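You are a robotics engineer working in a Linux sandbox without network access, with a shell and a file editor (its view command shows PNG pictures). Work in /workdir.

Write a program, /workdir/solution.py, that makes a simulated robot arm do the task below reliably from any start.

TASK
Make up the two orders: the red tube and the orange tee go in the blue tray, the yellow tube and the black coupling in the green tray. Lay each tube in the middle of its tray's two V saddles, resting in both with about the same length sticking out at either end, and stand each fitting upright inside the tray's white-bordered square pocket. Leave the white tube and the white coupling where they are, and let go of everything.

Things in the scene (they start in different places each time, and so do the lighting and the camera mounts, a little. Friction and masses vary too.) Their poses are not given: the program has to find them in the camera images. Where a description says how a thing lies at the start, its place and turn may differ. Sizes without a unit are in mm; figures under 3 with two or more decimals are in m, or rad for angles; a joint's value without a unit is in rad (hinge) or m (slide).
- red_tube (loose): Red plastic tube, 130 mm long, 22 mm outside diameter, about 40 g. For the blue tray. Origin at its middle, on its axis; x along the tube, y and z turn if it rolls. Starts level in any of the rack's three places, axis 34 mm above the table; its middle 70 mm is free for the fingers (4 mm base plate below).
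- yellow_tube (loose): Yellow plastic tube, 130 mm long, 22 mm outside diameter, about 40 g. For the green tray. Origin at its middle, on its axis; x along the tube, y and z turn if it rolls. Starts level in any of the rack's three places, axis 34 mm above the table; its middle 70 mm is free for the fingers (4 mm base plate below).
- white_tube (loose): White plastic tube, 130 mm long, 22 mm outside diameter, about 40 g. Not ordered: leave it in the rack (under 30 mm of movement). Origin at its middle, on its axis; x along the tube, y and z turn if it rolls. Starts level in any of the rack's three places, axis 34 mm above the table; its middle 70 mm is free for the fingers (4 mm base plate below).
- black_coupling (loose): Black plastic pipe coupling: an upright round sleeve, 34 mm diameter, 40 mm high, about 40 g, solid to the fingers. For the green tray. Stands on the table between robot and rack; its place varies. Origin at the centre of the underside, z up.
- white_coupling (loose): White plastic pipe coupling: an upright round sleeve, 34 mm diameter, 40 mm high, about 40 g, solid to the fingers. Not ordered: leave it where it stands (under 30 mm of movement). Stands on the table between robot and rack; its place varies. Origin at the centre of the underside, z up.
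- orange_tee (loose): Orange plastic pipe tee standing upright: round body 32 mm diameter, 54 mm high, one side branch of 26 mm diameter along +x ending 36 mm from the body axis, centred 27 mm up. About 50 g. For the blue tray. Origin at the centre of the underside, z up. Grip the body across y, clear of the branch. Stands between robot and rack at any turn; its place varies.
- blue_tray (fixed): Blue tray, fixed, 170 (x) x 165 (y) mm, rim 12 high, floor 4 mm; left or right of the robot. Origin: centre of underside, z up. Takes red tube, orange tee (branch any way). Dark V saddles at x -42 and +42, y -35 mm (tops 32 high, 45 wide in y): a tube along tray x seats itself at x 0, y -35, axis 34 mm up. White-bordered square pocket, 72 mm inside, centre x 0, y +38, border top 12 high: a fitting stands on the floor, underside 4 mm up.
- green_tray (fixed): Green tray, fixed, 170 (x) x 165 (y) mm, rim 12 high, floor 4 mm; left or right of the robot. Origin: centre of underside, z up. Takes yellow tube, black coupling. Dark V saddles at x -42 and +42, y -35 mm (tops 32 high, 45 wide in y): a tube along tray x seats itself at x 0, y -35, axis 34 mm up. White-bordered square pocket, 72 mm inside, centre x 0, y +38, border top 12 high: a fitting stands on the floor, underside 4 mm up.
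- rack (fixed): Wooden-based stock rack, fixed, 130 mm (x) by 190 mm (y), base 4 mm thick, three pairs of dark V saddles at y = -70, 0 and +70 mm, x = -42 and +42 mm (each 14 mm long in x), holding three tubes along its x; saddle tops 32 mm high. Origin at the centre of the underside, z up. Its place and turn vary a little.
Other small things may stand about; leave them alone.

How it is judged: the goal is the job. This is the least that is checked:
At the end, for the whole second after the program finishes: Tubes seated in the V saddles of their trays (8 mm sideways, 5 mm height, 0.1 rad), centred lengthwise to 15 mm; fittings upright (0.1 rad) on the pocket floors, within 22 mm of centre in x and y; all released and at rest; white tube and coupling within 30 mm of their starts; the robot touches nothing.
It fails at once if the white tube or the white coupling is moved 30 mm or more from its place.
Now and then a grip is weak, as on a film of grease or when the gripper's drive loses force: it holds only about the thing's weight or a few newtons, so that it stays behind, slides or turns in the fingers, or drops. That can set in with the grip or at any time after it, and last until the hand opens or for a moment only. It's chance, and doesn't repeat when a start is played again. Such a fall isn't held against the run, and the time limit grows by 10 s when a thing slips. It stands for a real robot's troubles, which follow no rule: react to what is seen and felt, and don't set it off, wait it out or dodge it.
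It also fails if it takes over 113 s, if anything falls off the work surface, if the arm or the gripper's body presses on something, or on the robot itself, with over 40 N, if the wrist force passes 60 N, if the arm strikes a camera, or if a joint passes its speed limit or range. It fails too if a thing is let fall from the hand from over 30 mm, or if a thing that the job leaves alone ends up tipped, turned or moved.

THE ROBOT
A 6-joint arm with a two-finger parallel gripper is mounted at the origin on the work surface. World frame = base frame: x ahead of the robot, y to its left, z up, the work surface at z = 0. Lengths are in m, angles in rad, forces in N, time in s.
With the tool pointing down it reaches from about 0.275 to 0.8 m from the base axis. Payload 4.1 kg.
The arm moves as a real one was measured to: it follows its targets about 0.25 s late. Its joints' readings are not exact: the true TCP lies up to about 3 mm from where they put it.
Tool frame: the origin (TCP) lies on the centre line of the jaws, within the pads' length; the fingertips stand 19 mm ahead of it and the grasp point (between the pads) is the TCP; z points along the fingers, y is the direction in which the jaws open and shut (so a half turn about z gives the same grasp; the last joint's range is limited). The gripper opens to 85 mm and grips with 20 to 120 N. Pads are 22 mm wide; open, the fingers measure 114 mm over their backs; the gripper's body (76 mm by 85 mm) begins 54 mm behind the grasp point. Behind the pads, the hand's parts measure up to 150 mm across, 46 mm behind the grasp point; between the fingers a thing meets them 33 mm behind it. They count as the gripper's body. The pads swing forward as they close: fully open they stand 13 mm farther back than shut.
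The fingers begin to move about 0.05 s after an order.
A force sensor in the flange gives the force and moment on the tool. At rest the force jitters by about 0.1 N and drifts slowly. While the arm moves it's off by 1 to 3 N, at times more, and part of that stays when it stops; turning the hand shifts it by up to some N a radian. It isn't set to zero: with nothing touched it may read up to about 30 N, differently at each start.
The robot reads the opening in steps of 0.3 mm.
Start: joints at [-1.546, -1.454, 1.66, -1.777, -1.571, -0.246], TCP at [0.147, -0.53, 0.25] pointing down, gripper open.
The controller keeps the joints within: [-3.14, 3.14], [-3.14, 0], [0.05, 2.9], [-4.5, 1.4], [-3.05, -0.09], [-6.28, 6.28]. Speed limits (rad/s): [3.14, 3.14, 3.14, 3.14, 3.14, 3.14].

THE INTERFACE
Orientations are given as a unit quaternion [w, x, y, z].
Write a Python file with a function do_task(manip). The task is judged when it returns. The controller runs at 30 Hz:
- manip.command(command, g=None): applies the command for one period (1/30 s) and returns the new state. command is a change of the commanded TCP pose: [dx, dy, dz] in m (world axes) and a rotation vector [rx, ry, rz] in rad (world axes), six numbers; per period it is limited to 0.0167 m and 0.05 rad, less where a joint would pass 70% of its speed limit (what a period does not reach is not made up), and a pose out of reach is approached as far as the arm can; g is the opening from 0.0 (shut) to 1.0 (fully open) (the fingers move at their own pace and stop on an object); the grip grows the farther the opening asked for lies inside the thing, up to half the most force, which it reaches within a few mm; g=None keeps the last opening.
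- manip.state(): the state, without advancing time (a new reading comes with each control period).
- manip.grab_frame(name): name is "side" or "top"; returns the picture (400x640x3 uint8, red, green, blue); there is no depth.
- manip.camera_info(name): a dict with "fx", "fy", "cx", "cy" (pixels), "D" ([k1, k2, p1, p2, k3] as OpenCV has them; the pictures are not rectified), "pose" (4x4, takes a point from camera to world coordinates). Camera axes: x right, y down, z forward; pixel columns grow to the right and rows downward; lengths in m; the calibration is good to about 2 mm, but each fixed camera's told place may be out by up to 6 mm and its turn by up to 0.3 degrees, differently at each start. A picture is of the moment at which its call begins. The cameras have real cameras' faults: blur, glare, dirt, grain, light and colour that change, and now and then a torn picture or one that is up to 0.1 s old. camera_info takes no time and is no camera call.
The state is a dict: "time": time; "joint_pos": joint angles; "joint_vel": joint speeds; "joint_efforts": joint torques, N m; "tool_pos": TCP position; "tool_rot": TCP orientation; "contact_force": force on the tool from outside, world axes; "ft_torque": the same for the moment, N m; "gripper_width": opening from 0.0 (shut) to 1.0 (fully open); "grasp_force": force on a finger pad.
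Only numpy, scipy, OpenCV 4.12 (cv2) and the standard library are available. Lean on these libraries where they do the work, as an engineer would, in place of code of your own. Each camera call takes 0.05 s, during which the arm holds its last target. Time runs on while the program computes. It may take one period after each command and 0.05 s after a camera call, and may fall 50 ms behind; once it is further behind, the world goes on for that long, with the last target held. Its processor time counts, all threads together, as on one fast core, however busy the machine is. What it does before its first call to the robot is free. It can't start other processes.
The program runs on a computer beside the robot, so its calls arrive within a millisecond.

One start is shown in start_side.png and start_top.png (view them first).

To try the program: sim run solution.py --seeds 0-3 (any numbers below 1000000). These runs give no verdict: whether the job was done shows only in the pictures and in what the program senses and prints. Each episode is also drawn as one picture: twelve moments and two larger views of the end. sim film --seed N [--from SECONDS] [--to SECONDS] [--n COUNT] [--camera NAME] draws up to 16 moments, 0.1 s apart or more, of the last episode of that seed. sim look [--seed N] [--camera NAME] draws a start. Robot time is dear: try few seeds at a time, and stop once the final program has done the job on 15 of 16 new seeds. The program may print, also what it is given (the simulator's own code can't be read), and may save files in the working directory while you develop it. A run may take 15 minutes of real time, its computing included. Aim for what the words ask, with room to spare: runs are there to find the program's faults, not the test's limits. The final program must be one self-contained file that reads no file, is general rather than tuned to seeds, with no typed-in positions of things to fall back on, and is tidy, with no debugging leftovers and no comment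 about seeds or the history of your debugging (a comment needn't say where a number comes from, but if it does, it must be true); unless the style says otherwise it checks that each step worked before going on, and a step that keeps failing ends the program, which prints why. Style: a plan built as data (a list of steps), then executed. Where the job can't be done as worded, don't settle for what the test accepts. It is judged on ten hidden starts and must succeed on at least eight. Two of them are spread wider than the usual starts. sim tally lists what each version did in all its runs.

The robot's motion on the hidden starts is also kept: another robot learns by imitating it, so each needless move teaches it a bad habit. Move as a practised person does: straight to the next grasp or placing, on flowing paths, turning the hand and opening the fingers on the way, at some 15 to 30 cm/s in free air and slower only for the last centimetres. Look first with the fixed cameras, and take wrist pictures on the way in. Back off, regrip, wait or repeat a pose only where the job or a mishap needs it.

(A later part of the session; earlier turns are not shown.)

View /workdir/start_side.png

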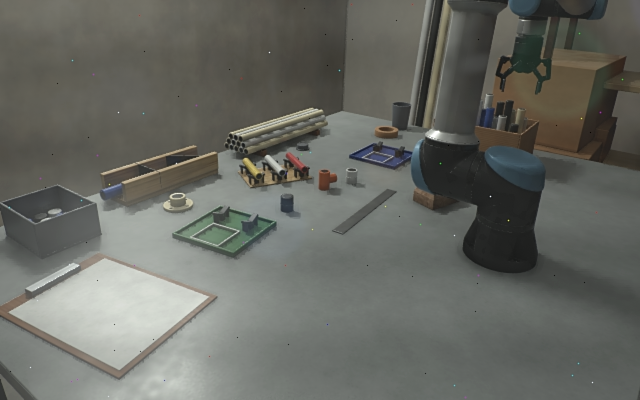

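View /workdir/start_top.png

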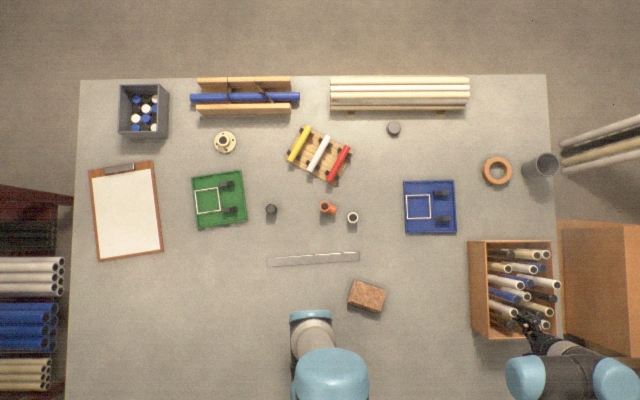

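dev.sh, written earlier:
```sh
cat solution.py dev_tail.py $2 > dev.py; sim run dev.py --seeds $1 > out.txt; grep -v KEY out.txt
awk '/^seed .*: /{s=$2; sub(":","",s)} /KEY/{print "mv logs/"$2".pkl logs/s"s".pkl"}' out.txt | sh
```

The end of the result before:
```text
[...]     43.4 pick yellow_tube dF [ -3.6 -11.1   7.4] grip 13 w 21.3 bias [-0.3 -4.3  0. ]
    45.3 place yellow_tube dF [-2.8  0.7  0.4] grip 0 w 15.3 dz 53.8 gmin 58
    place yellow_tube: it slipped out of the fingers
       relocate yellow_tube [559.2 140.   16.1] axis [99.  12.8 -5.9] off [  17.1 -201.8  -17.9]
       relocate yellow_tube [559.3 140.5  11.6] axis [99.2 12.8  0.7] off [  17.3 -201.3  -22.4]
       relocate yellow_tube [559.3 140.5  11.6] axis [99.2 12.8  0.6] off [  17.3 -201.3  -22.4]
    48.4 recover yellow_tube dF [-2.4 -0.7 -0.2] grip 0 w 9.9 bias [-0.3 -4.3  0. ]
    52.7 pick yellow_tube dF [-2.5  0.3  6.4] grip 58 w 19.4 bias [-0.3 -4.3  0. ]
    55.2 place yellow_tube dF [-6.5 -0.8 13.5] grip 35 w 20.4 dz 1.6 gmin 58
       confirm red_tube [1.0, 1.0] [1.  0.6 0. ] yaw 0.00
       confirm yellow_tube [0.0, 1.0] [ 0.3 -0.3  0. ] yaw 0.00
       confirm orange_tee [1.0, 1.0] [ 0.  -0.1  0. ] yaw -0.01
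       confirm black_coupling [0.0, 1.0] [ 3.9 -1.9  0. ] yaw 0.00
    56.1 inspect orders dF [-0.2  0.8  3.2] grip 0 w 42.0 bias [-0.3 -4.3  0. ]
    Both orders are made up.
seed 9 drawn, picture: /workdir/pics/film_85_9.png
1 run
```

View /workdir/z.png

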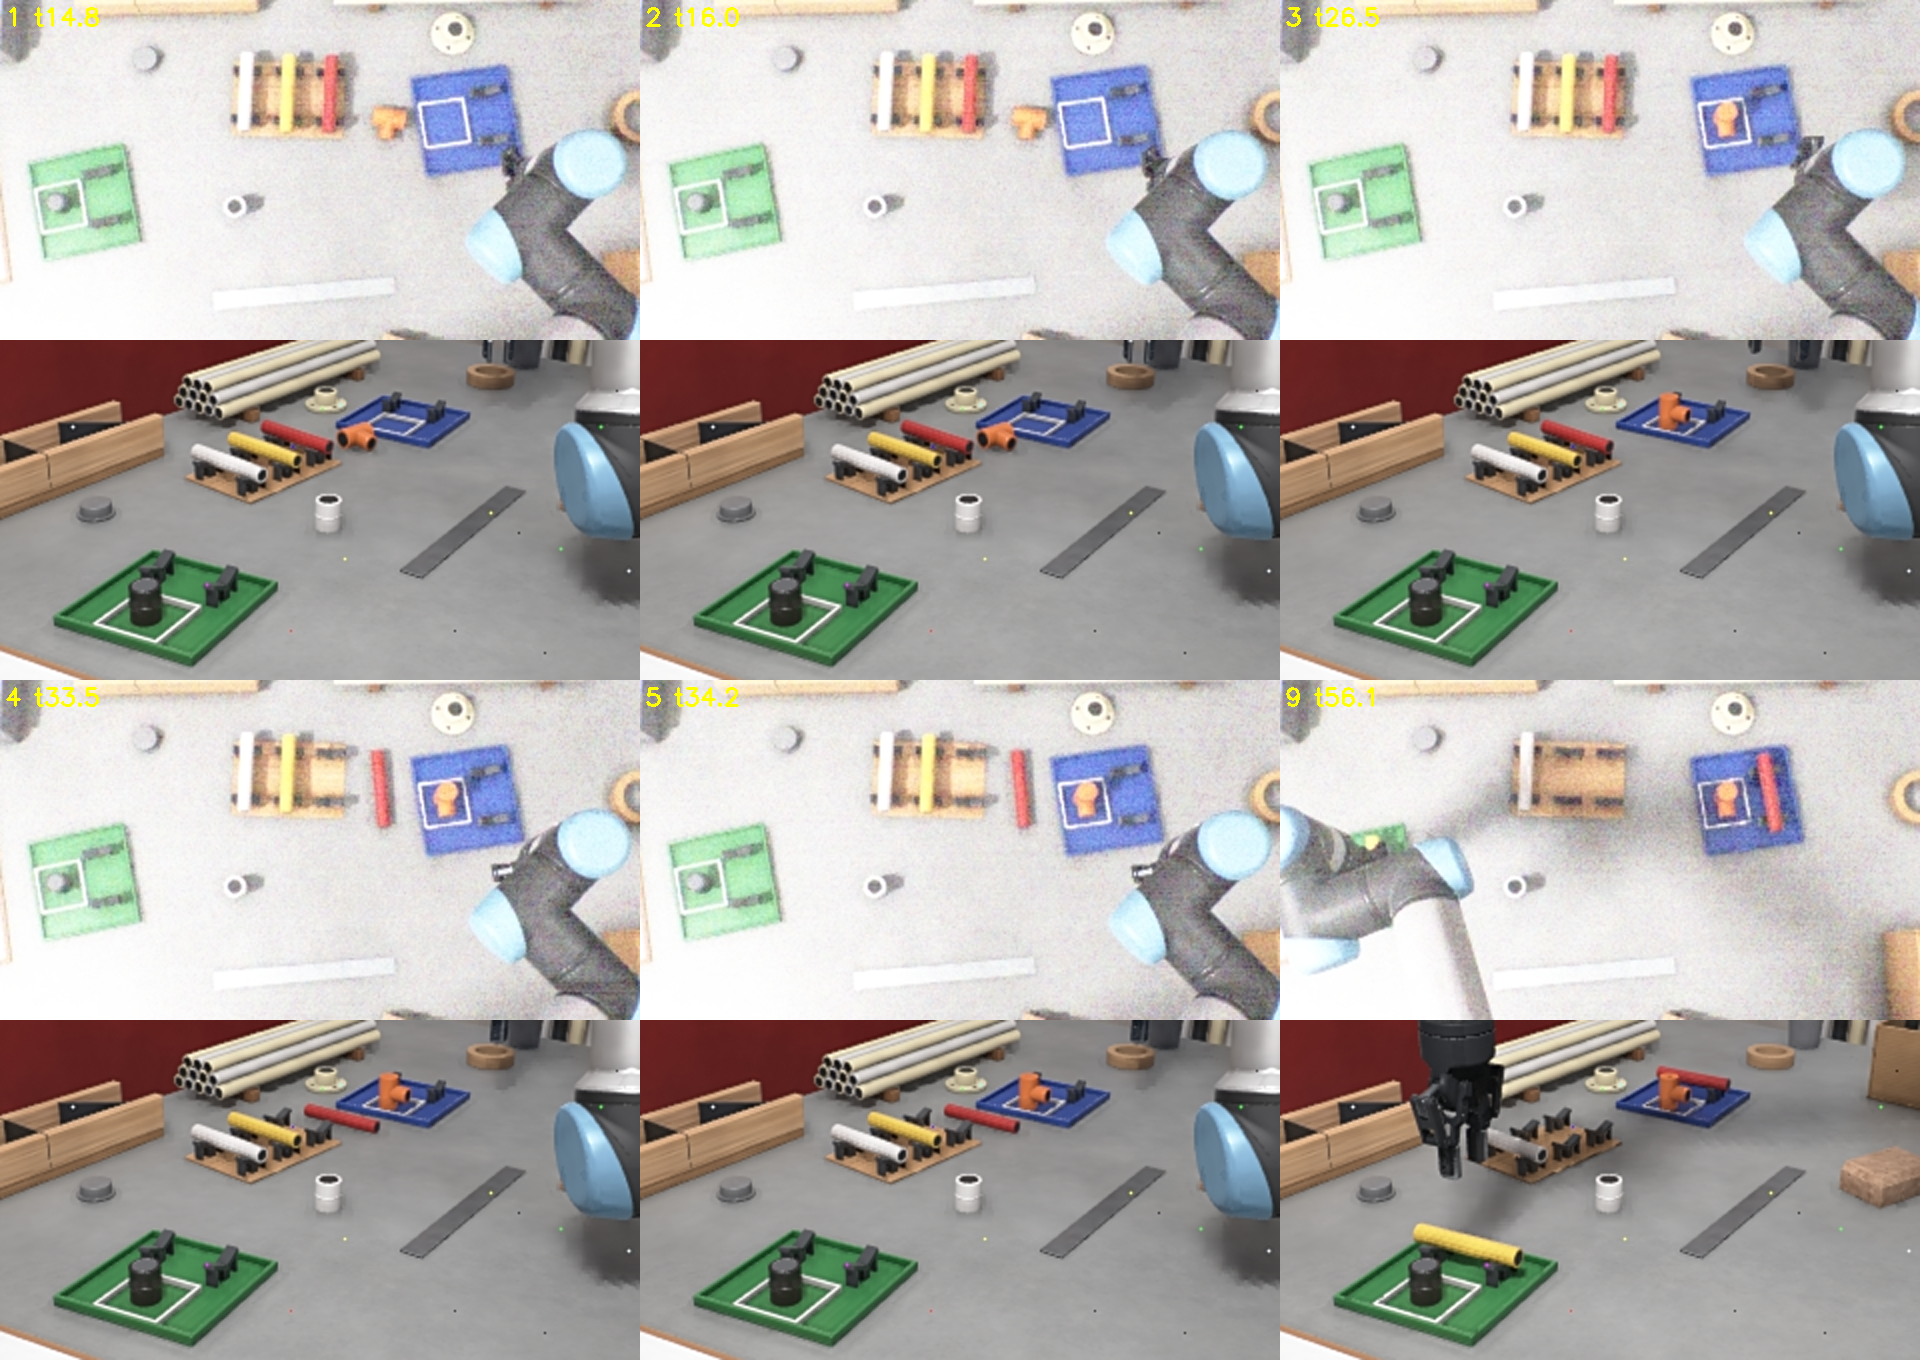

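```bash
cd /workdir; cat > bo.py <<'E'
from tp import *
import rl
np.set_printoptions(precision=2,suppress=True,linewidth=200)
def prof(v,t,sgn=1):
    o=[]
    for r in (0.002,0.006,0.009,0.012,0.0145,0.017):
        p=v.camera.project(t.to_world(V.circle(sgn*V.HEIGHT[t.kind]/2*V.Z,V.Z,r))).astype(np.float32)
        o.append(np.median(cv2.remap(v.rgb.mean(2),p[None,:,0],p[None,:,1],cv2.INTER_LINEAR)))
    return np.array(o)/np.mean(o[:2])
P=[];T=[]
for s in range(40):
    j=V.Job(M(pickle.load(open(f'data/s{s}.pkl','rb'))));P.append([prof(v,j.scene['black_coupling']) for v in j.first_views])
print(np.percentile(P,[5,50,95],axis=0).transpose(1,0,2))
for f,k in(('e6',4),('e6',3),('e7',3),('e9',1),('d4',4),('d6',1)):
    vs,sc=rl.load(f'logs/{f}.pkl')(k);t=V.relocate(vs,sc['black_coupling'],sc.values());print(f,k,t.axis,[prof(v,t) for v in vs])
E
python3 bo.py
```

```text
[[[1.   0.99 0.97 0.86 0.8  0.88]
  [1.   1.   0.98 0.88 0.83 0.95]
  [1.01 1.   0.99 0.95 0.93 1.04]]

 [[0.99 1.   0.97 0.86 0.75 0.71]
  [0.99 1.01 1.01 0.96 0.92 1.13]
  [1.   1.01 1.04 1.06 1.13 1.38]]]
e6 4 [0. 0. 1.] [array([1.  , 1.  , 0.96, 0.83, 0.73, 0.72], dtype=float32), array([1.  , 1.  , 0.97, 0.86, 0.71, 0.6 ], dtype=float32)]
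e6 3 [0. 0. 1.] [array([1.01, 0.99, 0.96, 0.84, 0.74, 0.73], dtype=float32), array([1.05, 0.95, 0.87, 0.72, 0.74, 0.77], dtype=float32)]
e7 3 [0. 0. 1.] [array([1.  , 1.  , 0.97, 0.84, 0.74, 0.79], dtype=float32), array([1.  , 1.  , 1.03, 1.  , 0.79, 0.59], dtype=float32)]
e9 1 [0. 0. 1.] [array([1.  , 1.  , 0.98, 0.89, 0.81, 0.8 ], dtype=float32), array([1.  , 1.  , 1.02, 0.92, 0.69, 0.54], dtype=float32)]
d4 4 [0. 0. 1.] [array([1.  , 1.  , 0.98, 0.88, 0.82, 0.81], dtype=float32), array([0.95, 1.05, 1.07, 0.97, 0.76, 0.68], dtype=float32)]
d6 1 [-0.76  0.64  0.05] [array([0.98, 1.02, 1.01, 0.99, 1.03, 1.14], dtype=float32), array([1.01, 0.99, 0.92, 1.09, 1.68, 3.02], dtype=float32)]
```

```bash
cd /workdir; python3 - <<'E'
from ed import *
rep('''def pipe(axis, start, end, radius):
    """A cylinder with a dark bore at both ends."""''','''def pipe(axis, start, end, radius, closed_start=False):
    """A cylinder with a dark bore at its end and, unless that is closed, at its start."""''')
rep('''        pieces += [("rim", circle(s * axis, axis, radius), normal),
                   ("bore", circle(s * axis, axis, 0.72 * radius), normal)]
''','''        pieces.append(("rim", circle(s * axis, axis, radius), normal))
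        if s == end or not closed_start:
            pieces.append(("bore", circle(s * axis, axis, 0.72 * radius), normal))
''')
rep("pipe(X, 0.0, 0.036, 0.013)\n    return [branch[:1] + body + branch[3:]]","pipe(X, 0.0, 0.036, 0.013, closed_start=True)\n    return [branch[:1] + body + branch[2:]]")
rep('''        if self.known_ground and thing is not None:     # black has no tint, so it cannot stand in for a tray
            grey = [label == (thing.name, "bore") or (thing.colour == "black" and label in
                    ((thing.name, "body"), (thing.name, "rim"))) for label in layers]
''','''        if self.known_ground and thing is not None and thing.colour == "black":
            # Black has no tint, so no part of the model may stand in for a tray.
            grey = [isinstance(label, tuple) and label[0] == thing.name for label in layers]
''')
# both ends keep a bore label, whose colour is free, so the plain variant is not needed
rep('''def pipe(axis, start, end, radius, closed_start=False):
    """A cylinder with a dark bore at its end and, unless that is closed, at its start."""''','''def pipe(axis, start, end, radius):
    """A cylinder, on either end of which a bore may show."""''')
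rep('''        pieces.append(("rim", circle(s * axis, axis, radius), normal))
        if s == end or not closed_start:
            pieces.append(("bore", circle(s * axis, axis, 0.72 * radius), normal))
''','''        pieces += [("rim", circle(s * axis, axis, radius), normal),
                   ("bore", circle(s * axis, axis, 0.72 * radius), normal)]
''')
rep(", closed_start=True)\n    return [branch[:1] + body + branch[2:]]",")\n    return [branch[:1] + body + branch[3:]]")
rep('''def standing(thing):
''','''def top_sign(views, fitting):
    """+1 if the open top is seen where the fitting's axis points, -1 if opposite, 0 if it cannot be told."""
    def facing(view):
        sight = view.camera.pos - fitting.pos
        return fitting.axis @ sight / np.linalg.norm(sight) * (exposure(view, fitting) > 0.9)

    view = max(views, key=lambda view: abs(facing(view)))
    if abs(facing(view)) < 0.3 or (fitting.kind == "coupling" and not (standing(fitting) and view is views[0])):
        return 0
    end = np.sign(facing(view))

    def ring(image, radius):
        points = fitting.to_world(circle(end * HEIGHT[fitting.kind] / 2 * Z, Z, radius))
        return np.median(cv2.remap(image, view.camera.project(points)[None].astype(np.float32), None, cv2.INTER_LINEAR))

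    # The underside is plain. The bore is grey: duller than an orange rim and lighter than a black one.
    if fitting.kind == "tee":
        bore = ring(view.chroma, 0.003) < 0.7 * cv2.mean(view.chroma, silhouette(view, [fitting]))[0]
    else:
        grey = view.rgb.mean(axis=2)
        bore = min(ring(grey, 0.012), ring(grey, 0.0135)) < 0.955 * ring(grey, 0.005)
    return end if bore else -end


def standing(thing):
    """Whether the thing is a fitting that rests on one of its ends."""
''')
rep("return standing(thing) and bool((np.abs(off)","return thing.axis[2] > 0.99 and bool((np.abs(off)")
rep('''    else:
        # A fallen fitting is taken with the hand leaning halfway toward its top, so that
        # a quarter turn stands it up. If a tee's branch lies sideways, a pad meets its end.
        base, branch = frame(thing.axis), thing.rot.apply(X)
''','''    else:
        # The hand leans by an eighth of a turn and will lean the other way when it lets go, which stands a
        # fallen fitting up or lays an upturned one down. If a tee's branch is level, a pad meets its end.
        branch = thing.rot.apply(X)
        if thing.axis[2] > -0.7:
            bases = [frame(thing.axis)]
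        else:
            bases = [turn(thing.yaw + k * np.pi / 6) for k in ((3, 9) if thing.kind == "tee" else range(12))]
''')
rep("for half in (0, np.pi) for back in (0.010","for base in bases for half in (0, np.pi) for back in (0.010")
between("    options = []\n    for place, yaw in goals","def choose",'''    return [(0, placing(pick, thing, tray.to_world(place), tray.rot * turn(yaw))) for place, yaw in goals]


def layings(pick, thing, points):
    """Ways to lay an upturned fitting, held as in pick, on a free part of the table, as (drawback, step)."""
    spots = np.array(list(product(np.arange(0.42, 0.60, 0.03), np.arange(-0.21, 0.22, 0.03),
                                  [DIAMETER[thing.kind] / 2])))
    spot = spots[KDTree(points).query(spots)[0].argmax()]
    lean = turn(heading(-pick.rot.apply(Z)))
    laid = Rotation.from_rotvec(-np.pi / 2 * Y) * lean.inv() * thing.rot
    return [(0, placing(pick, thing, spot, turn(heading(spot) + side * np.pi / 2) * laid)) for side in (-1, 1)]


''')
rep("def placings(",'''def placing(pick, thing, pos, rot):
    """The step that leaves a thing, held as in pick, at the given pose."""
    goal = replace(thing, pos=pos, rot=rot)
    return Step("place", thing.name, goal.to_world(thing.to_local(pick.pos)), rot * thing.rot.inv() * pick.rot,
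                pick.width + 0.020, pick.width, goal)


def placings(''')
rep("import ConvexHull","import ConvexHull, KDTree")
rep('''        tray = scene[ORDERS[name]]
''','''        if thing.kind != "tube" and thing.axis[2] <= -0.7:
            return plan + [pick, choose(layings(pick, thing, points), points, pick.winding)[1], Step("recover", name)]
        tray = scene[ORDERS[name]]
''')
rep('''        self.carried_along = X              # the way the last thing was carried
''','')
rep('''somewhere unforeseen
''','''somewhere unforeseen
        self.toppled = set()                # fittings that were found lying
        self.top_guess = X                  # where a lying fitting's top points, unless that can be seen
''')
rep('''        self.carried_along = turn(heading(step.pos - arm.tcp)).apply(X)
''','''        self.top_guess = step.pos - arm.tcp if standing(step.result) else step.result.axis
''')
rep('''mm early")
''','''mm early")
        if step.name in self.toppled:
            self.doubtful.add(step.name)
''')
between('''        if thing.kind != "tube" and thing.axis @''',"        self.doubtful.discard(name)\n        self.strayed",'''        if thing.kind != "tube":
            if not standing(thing):
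                self.toppled.add(name)
            guess = thing.axis @ (Z if abs(thing.axis[2]) > 0.7 else self.top_guess)
            sign = top_sign(views, thing) if name in self.toppled or thing.kind == "tee" else 0
            if (sign or guess) < 0:
                self.scene[name] = replace(thing, rot=thing.rot * Rotation.from_rotvec(np.pi * X))
''')
E
cat > ts.py <<'E'
from tp import *
import rl,collections
C=collections.Counter()
for s in range(72):
    j=V.Job(M(pickle.load(open(f'data/s{s}.pkl','rb'))))
    for n in('orange_tee','black_coupling'):C[n,V.top_sign(j.first_views,j.scene[n])]+=1
print(C)
for f,k,n in(('e9',1,'orange_tee'),('e9',3,'orange_tee'),('e9',9,'orange_tee'),('d6',6,'orange_tee'),('e7',3,'orange_tee'),('e6',4,'black_coupling')):
    vs,sc=rl.load(f'logs/{f}.pkl')(k);t=V.relocate(vs,sc[n],sc.values());print(f,k,n,t.axis*V.top_sign(vs,t))
E
python3 ts.py
cat > hook3.py <<'E'
_init=Job.__init__
def _i(self,m):
    _init(self,m)
    for n in FLIP:
        t=self.scene[n];self.scene[n]=replace(t,rot=t.rot*Rotation.from_rotvec(np.pi*X))
FLIP=['black_coupling','orange_tee']
Job.__init__=_i
_ts=top_sign
def top_sign(v,t):
    r=_ts(v,t);print('   top_sign',t.name,r,t.axis*r*100);return r
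E
sh dev.sh 10-10 hook3.py;  cp logs/s10.pkl logs/e10.pkl; python3 fr.py logs/e10.pkl 0 1 3 5 6 -1
```

View /workdir/z.png

```text
Counter({('orange_tee', np.float64(1.0)): 72, ('black_coupling', np.float64(1.0)): 69, ('black_coupling', np.float64(-1.0)): 3})
e9 1 orange_tee [0.2 1.  0. ]
e9 3 orange_tee [-0. -0. -1.]
e9 9 orange_tee [-0. -0. -1.]
d6 6 orange_tee [0. 0. 0.]
e7 3 orange_tee [0. 0. 1.]
e6 4 black_coupling [0. 0. 1.]
seed 10: ran (18.67 s, 6.0 s of it while the program computed)
  peaks (forces smoothed over 0.04 s; joint_speed as a share of its limit): {'wrist_N': 8.21, 'joint_speed': 0.36}
  printed:
    4.6 pick orange_tee dF [  3.3 -10.3  30.8] grip 43 w 50.6 bias [0. 0. 0.]
    8.3 place orange_tee dF [-3.2  0.7  6.6] grip 31 w 51.0 dz -3.4 gmin 3
       relocate orange_tee [541.4 115.4  23.2] axis [-34.3  88.9  30.4] off [  75.7 -215.    -7.8]
       relocate orange_tee [541.5 115.5  23.1] axis [-34.   89.2  29.7] off [  75.7 -214.8   -7.9]
       top_sign orange_tee -1.0 [ 34.  -89.2 -29.7]
    10.8 recover orange_tee dF [-3.8  1.4 -0.4] grip 0 w 72.0 bias [0. 0. 0.]
    recover orange_tee: no room for the fingers around the orange_tee
       relocate orange_tee [541.5 115.6  23. ] axis [-34.   89.3  29.6] off [  75.7 -214.8   -8. ]
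       top_sign orange_tee -1.0 [ 34.  -89.3 -29.6]
    recover orange_tee: no room for the fingers around the orange_tee
       relocate orange_tee [541.4 115.6  23. ] axis [-34.1  89.2  29.6] off [  75.7 -214.8   -8. ]
       top_sign orange_tee -1.0 [ 34.1 -89.2 -29.6]
    recover orange_tee: no room for the fingers around the orange_tee
       relocate orange_tee [541.4 115.5  23.2] axis [-34.2  89.   30.2] off [  75.6 -214.9   -7.8]
       top_sign orange_tee -1.0 [ 34.2 -89.  -30.2]
    recover orange_tee: no room for the fingers around the orange_tee
    Stopped: recover orange_tee keeps failing: no room for the fingers around the orange_tee
seed 10 drawn, picture: /workdir/pics/film_86_10.png
1 run
Traceback (most recent call last):
  File "/workdir/fr.py", line 6, in <module>
    if len(sys.argv)>2:T=[T[int(i)] for i in sys.argv[2:]]
                          ~^^^^^^^^
IndexError: list index out of range
```

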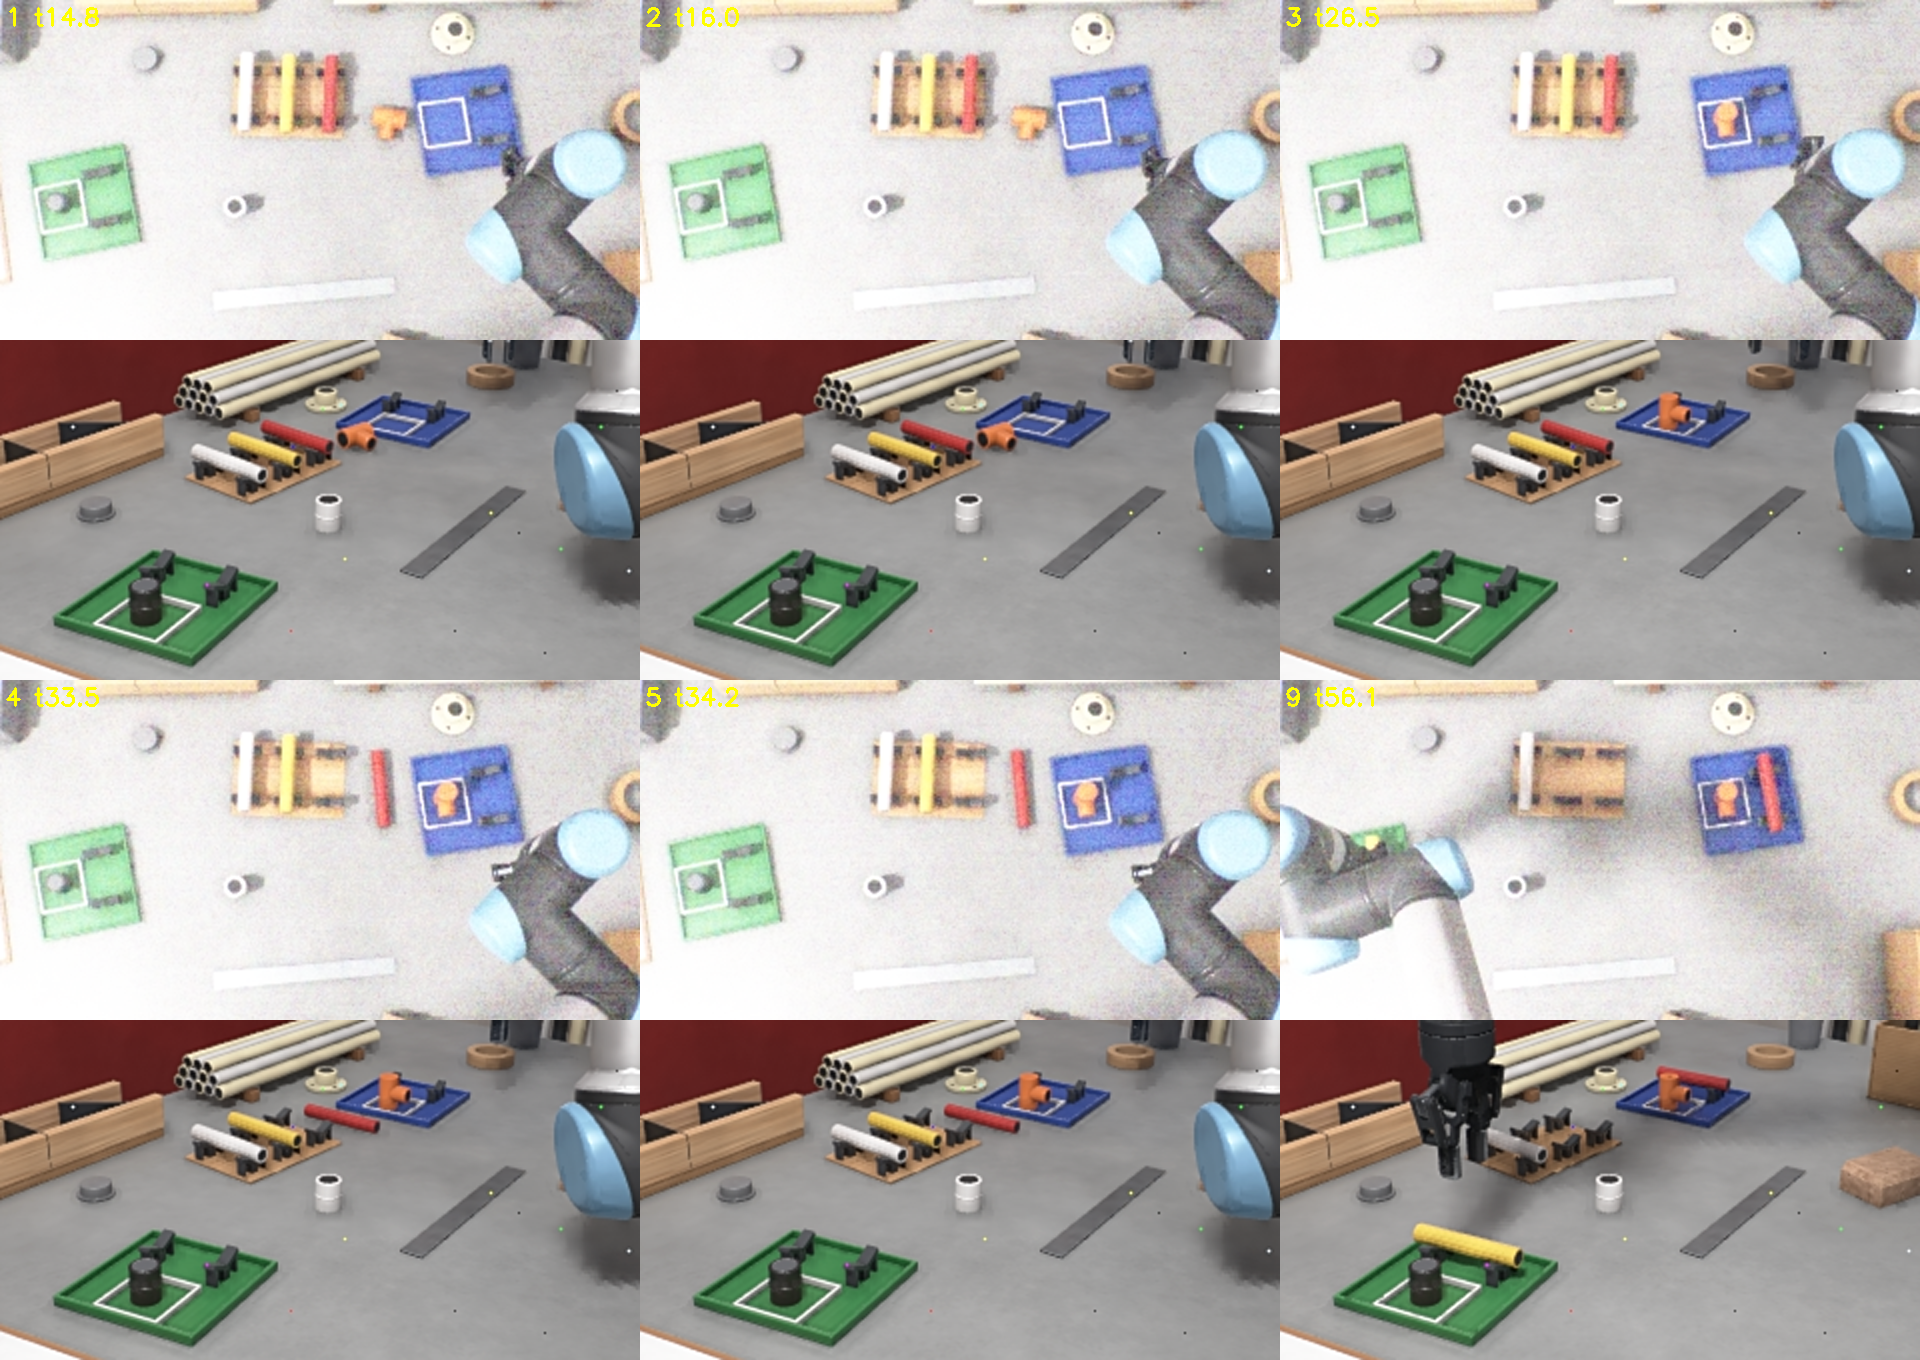

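```bash
cd /workdir; python3 rl.py e10:1:or e9:1:or d6:6:or; python3 pl.py 10 5 8.4 5
```

View /workdir/z.png

```text
e10:1:or [541.4 115.4  23.2] [-34.3  88.9  30.4] [ 90.1  40.3 -16.3] 0.90s
e9:1:or [ 628.3 -143.7   17.2] [16.4 98.6  0.1] [-98.   16.3 -11.8] 0.82s
d6:6:or [531.9 230.   25.5] [55.  80.6 21.8] [-83.4  51.7  19.5] 0.79s
5.11 place ora [ 500.5 -106.3   54.5] v118 c173 [0.0 0.0 0.0] g40.0 w50.0 f65.2
5.28 place ora [504.1 -90.6  69.7] v146 c181 [0.9 0.5 0.7] g40.0 w50.0 f65.3
5.44 place ora [509.2 -66.2  78.8] v164 c129 [ 0.7  0.1 -0.4] g40.0 w50.0 f65.4
5.61 place ora [513.9 -41.4  83.4] v144 c118 [0.5 2.3 2.0] g40.0 w50.0 f65.4
5.78 place ora [518.1 -20.0  85.5] v125 c114 [0.9 2.0 0.1] g40.0 w50.0 f65.4
5.94 place ora [521.9  -0.5  86.9] v116 c117 [0.7 2.1 1.4] g40.0 w50.0 f65.4
6.11 place ora [525.7  18.3  88.1] v115 c125 [-0.2  0.2  0.1] g40.0 w50.0 f65.4
6.28 place ora [529.7  37.4  89.4] v120 c147 [ 1.4 -0.3  0.4] g40.0 w50.0 f65.4
6.44 place ora [534.0  58.4  90.2] v136 c185 [-0.5 -0.0  0.9] g40.0 w50.0 f65.4
6.61 place ora [539.0  83.6  89.2] v165 c137 [-0.3  1.2  0.1] g40.0 w50.0 f65.4
6.78 place ora [544.3 109.0  83.9] v149 c135 [0.7 1.0 0.1] g50.8 w50.6 f40.4
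6.94 place ora [547.6 124.6  70.5] v118 c50 [0.9 1.1 0.8] g50.8 w51.0 f30.5
7.11 place ora [548.2 128.3  54.3] v81 c59 [ 1.1  0.7 -1.2] g50.8 w51.0 f30.5
7.28 place ora [548.3 128.9  43.2] v63 c60 [ 0.7 -0.2  0.1] g50.8 w51.0 f30.5
7.44 place ora [548.3 129.1  33.2] v58 c6 [ 0.8  1.4 -0.5] g50.8 w51.0 f30.5
7.61 place ora [548.2 129.1  26.6] v25 c12 [ 0.5  1.0 -0.4] g50.8 w51.0 f30.5
7.78 place ora [548.2 129.1  23.8] v14 c12 [ 1.8  0.5 -0.0] g50.8 w51.0 f30.5
7.94 place ora [548.2 129.1  21.7] v12 c4 [0.7 0.7 0.7] g50.8 w51.0 f30.5
8.11 place ora [548.2 129.1  20.0] v8 c0 [0.5 1.2 0.2] g50.8 w51.0 f30.5
8.28 place ora [548.2 129.1  19.5] v5 c0 [1.1 1.1 0.5] g72.0 w56.7 f0.0
```

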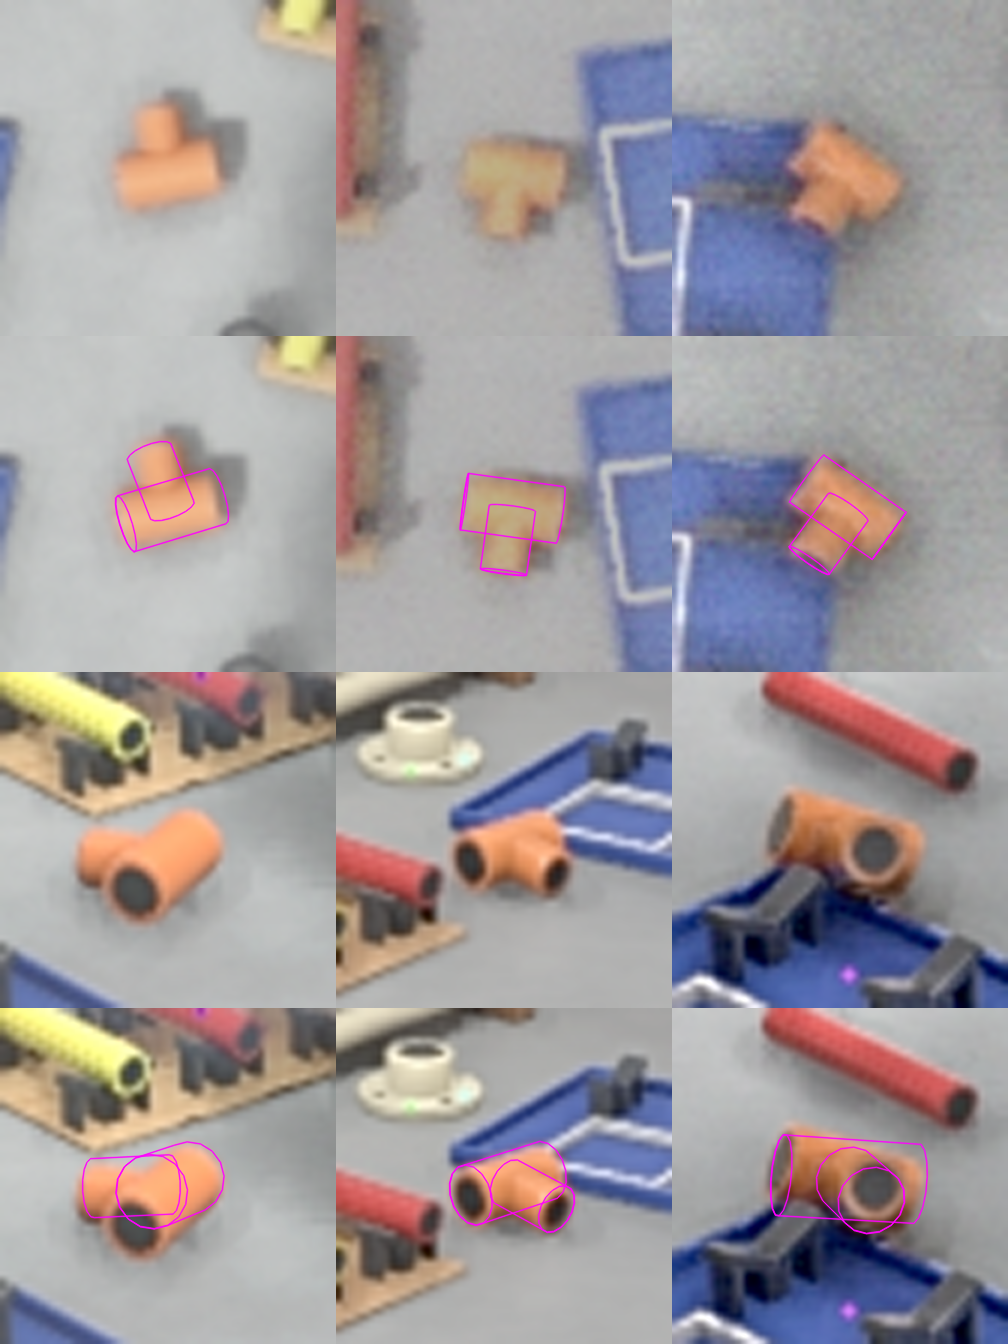

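```bash
cd /workdir; python3 - <<'E'
from ed import *
rep('''    poses.sort(key=misfit)
    upright = fit(views, next(pose for pose in poses if standing(pose)), others, LEVEL, margin=4)
    fallen = min((fit(views, pose, others, FREE, margin=4) for pose in poses[:3]), key=misfit)
''','''    def refined(starts, freedoms):
        return min((fit(views, pose, others, freedoms, margin=4) for pose in starts), key=misfit)

    def resting(options, height):
        return min((raised(pose, top.camera, height + FLOOR / 2 - pose.pos[2]) for pose in options), key=misfit)

    poses.sort(key=misfit)
    on_end = [pose for pose in poses if standing(pose)]
    on_side = [pose for pose in poses if abs(pose.axis[2]) < 0.1]
    upright = refined([on_end[0], resting(on_end, HEIGHT[lost.kind] / 2)], LEVEL)
    fallen = refined(poses[:3] + [resting(on_side, DIAMETER[lost.kind] / 2)], FREE)
''')
rep("bases = [frame(thing.axis)]","bases = [frame(thing.axis * (1, 1, 0.5))]")
E
python3 rl.py e10:1:or e9:1:or d6:6:or e9:3:or e6:1:bl d6:1:bl e7:2:bl d4:2:bl e7:1:or
sh dev.sh 10-10 hook3.py;  cp logs/s10.pkl logs/e10.pkl; python3 fr.py logs/e10.pkl 1 3 -4 -3 -2 -1
```

View /workdir/z.png

```text
e10:1:or [542.  118.3  19. ] [-25.6  96.   11.7] [96.1 26.6 -7.9] 1.11s
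e9:1:or [ 628.3 -143.7   17.2] [16.4 98.6  0.1] [-98.   16.3 -11.8] 1.11s
d6:6:or [531.9 230.   25.5] [55.  80.6 21.8] [-83.4  51.7  19.5] 1.13s
e9:3:or [ 629.3 -236.5   30.6] [  0.   0. 100.] [-100.   -2.    0.] 0.97s
e6:1:bl [ 508.1 -312.8   20.7] [ 41.8  89.7 -14.1] [ -6.7 -12.5 -99. ] 0.71s
d6:1:bl [ 562.6 -312.7   21.2] [-76.4  64.3   5.1] [-14.   -8.8 -98.6] 0.62s
e7:2:bl [518.5 141.5  20. ] [  0.   0. 100.] [99.1 13.1  0. ] 0.53s
d4:2:bl [482.9 -97.4  71.1] [  0.   0. 100.] [99.9 -3.8  0. ] 0.63s
e7:1:or [ 461.1 -107.3   27. ] [  0.   0. 100.] [-59.  -80.7   0. ] 1.13s
seed 10: ran (54.48 s, 5.38 s of it while the program computed)
  peaks (forces smoothed over 0.04 s; joint_speed as a share of its limit): {'wrist_N': 19.81, 'joint_speed': 0.44}
  printed:
    4.6 pick orange_tee dF [  3.3 -10.3  30.8] grip 43 w 50.6 bias [0. 0. 0.]
    8.3 place orange_tee dF [-4.2  2.1  7.4] grip 33 w 51.0 dz -3.3 gmin 32
       relocate orange_tee [542.3 120.3  19.1] axis [-24.6  96.2  12.1] off [  75.8 -210.   -11.9]
       relocate orange_tee [543.2 119.8  16.5] axis [-22.7  97.4  -2. ] off [  76.8 -210.3  -14.5]
       top_sign orange_tee 1.0 [-22.7  97.4  -2. ]
    10.8 recover orange_tee dF [-0.5 -2.3  0.4] grip 0 w 72.0 bias [0. 0. 0.]
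    16.6 pick orange_tee dF [-6.6 10.8 18.8] grip 43 w 50.6 bias [0. 0. 0.]
    19.9 place orange_tee dF [-4.4  0.4  9.5] grip 40 w 50.6 dz 0.7 gmin 39
    23.2 pick black_coupling dF [-7.   6.9 16.3] grip 60 w 32.2 bias [0. 0. 0.]
    26.4 place black_coupling dF [-8.  -5.5 22.9] grip 33 w 32.8 dz -0.6 gmin 31
       relocate orange_tee [496.  344.8  30.7] axis [  0.   0. 100.] off [-4.2  4.9 -0.3]
       top_sign orange_tee 1.0 [  0.   0. 100.]
       relocate black_coupling [510.3  91.9  17.2] axis [-22.5  97.4   2.2] off [116.2 346.4  -6.8]
       top_sign black_coupling 0 [-0.  0.  0.]
    28.8 recover black_coupling dF [-1.7  2.4  1.1] grip 0 w 54.1 bias [0. 0. 0.]
    33.5 pick black_coupling dF [-4.8  4.7 11.8] grip 54 w 31.9 bias [0. 0. 0.]
    37.2 place black_coupling dF [ 1.1 -0.6 11.2] grip 36 w 32.5 dz -2.2 gmin 36
    40.4 pick red_tube dF [-4.3 -8.4  5.4] grip 4 w 23.3 bias [-0.3 -1.2  0. ]
    43.4 place red_tube dF [-8.1 -2.9 18.1] grip 26 w 21.0 dz 0.3 gmin 58
    46.3 pick yellow_tube dF [ -4.8 -11.1   7.1] grip 13 w 21.3 bias [-0.3 -1.2  0. ]
    49.6 place yellow_tube dF [-2.6  0.9 11.8] grip 25 w 21.0 dz 0.8 gmin 58
       confirm red_tube [1.0, 1.0] [ 2.2 -1.   0. ] yaw 0.00
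       confirm yellow_tube [0.0, 1.0] [ 1.5 -1.   0. ] yaw 0.01
       confirm orange_tee [1.0, 1.0] [-0.  -0.1  0. ] yaw -0.00
       relocate black_coupling [ 444.3 -264.9   24. ] axis [  0.   0. 100.] off [-2.5  3.5 -0. ]
       top_sign black_coupling 1.0 [  0.   0. 100.]
    52.3 inspect orders dF [ 1.9  1.9 -0.3] grip 0 w 42.0 bias [-0.3 -1.2  0. ]
    Both orders are made up.
seed 10 drawn, picture: /workdir/pics/film_87_10.png
1 run
```

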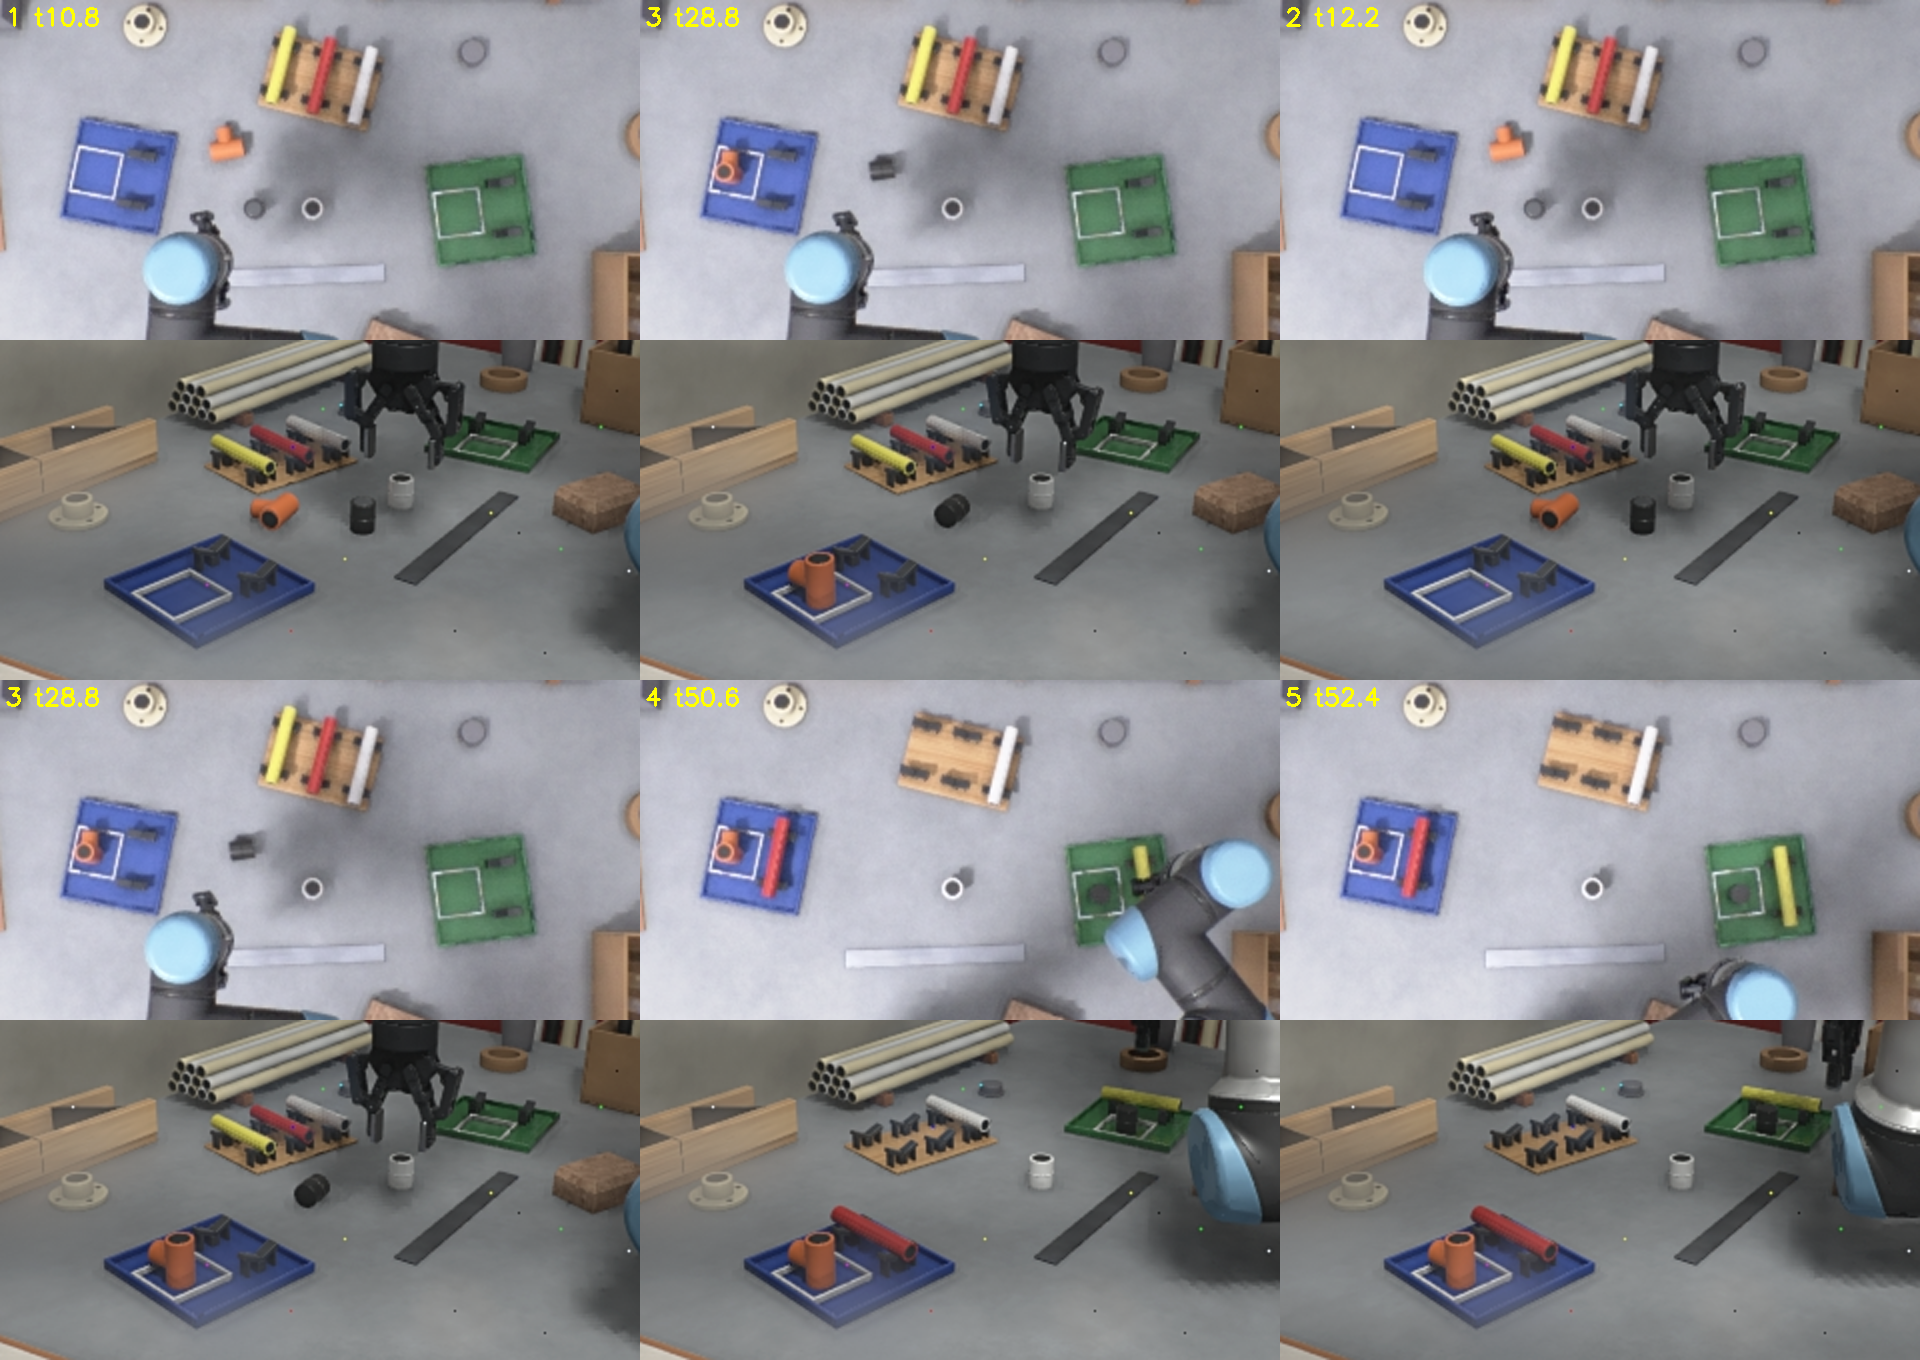

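```bash
cd /workdir; cat > bo2.py <<'E'
from tp import *
import rl
np.set_printoptions(precision=2,suppress=True,linewidth=200)
def prof(v,t):
    o=[];Yl=v.rgb@np.float32([.299,.587,.114])
    for r in (0.002,0.006,0.009,0.0105,0.012,0.0135,0.015,0.017,.022):
        p=v.camera.project(t.to_world(V.circle(.02*V.Z,V.Z,r))).astype(np.float32)
        o.append(np.median(cv2.remap(Yl,p[None,:,0],p[None,:,1],cv2.INTER_LINEAR)))
    return round(float(o[0]),2),np.array(o,float)/np.mean(o[:2])
T=[]
for f,k in(('e10',0),('e10',4),('e10',5),('e6',0),('e6',4),('e7',0),('e7',3),('e9',1),('d4',0),('d4',4)):
    vs,sc=rl.load(f'logs/{f}.pkl')(max(k,1))
    if k==0: vs=[v.earlier for v in vs];t=V.survey(*vs)['black_coupling']
    else:t=V.relocate(vs,sc['black_coupling'],sc.values())
    print(f,k,*prof(vs[0],t));v=vs[0];b=v.camera.project(t.pos).astype(int)-12;im=v.rgb[b[1]:b[1]+24,b[0]:b[0]+24,::-1]
    T.append(cv2.resize((im/prof(v,t)[0]*250-110).clip(0,255).astype(np.uint8),None,fx=14,fy=14,interpolation=cv2.INTER_CUBIC))
cv2.imwrite('z.png',np.vstack([np.hstack(T[:5]),np.hstack(T[5:])]))
E
python3 bo2.py
```

View /workdir/z.png

```text
e10 0 0.71 [1.   1.   0.98 0.93 0.86 0.86 0.88 1.05 1.34]
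e10 4 0.37 [1.   1.   0.99 0.99 1.   1.   1.01 1.03 1.12]
e10 5 0.49 [1.   1.   0.99 0.99 0.99 0.97 0.96 0.98 1.06]
e6 0 0.71 [1.   1.   0.98 0.94 0.87 0.81 0.82 0.92 1.11]
e6 4 0.85 [1.   1.   0.96 0.92 0.85 0.79 0.75 0.75 0.79]
e7 0 0.79 [1.   1.   0.97 0.92 0.87 0.84 0.85 1.03 1.29]
e7 3 0.72 [1.   1.   0.97 0.92 0.85 0.79 0.79 0.85 0.89]
e9 1 0.97 [1.   1.   0.98 0.96 0.9  0.85 0.82 0.84 0.86]
d4 0 0.65 [1.   1.   0.98 0.93 0.88 0.84 0.86 1.02 1.22]
d4 4 0.62 [1.   1.   0.97 0.94 0.86 0.8  0.76 0.75 0.76]
```

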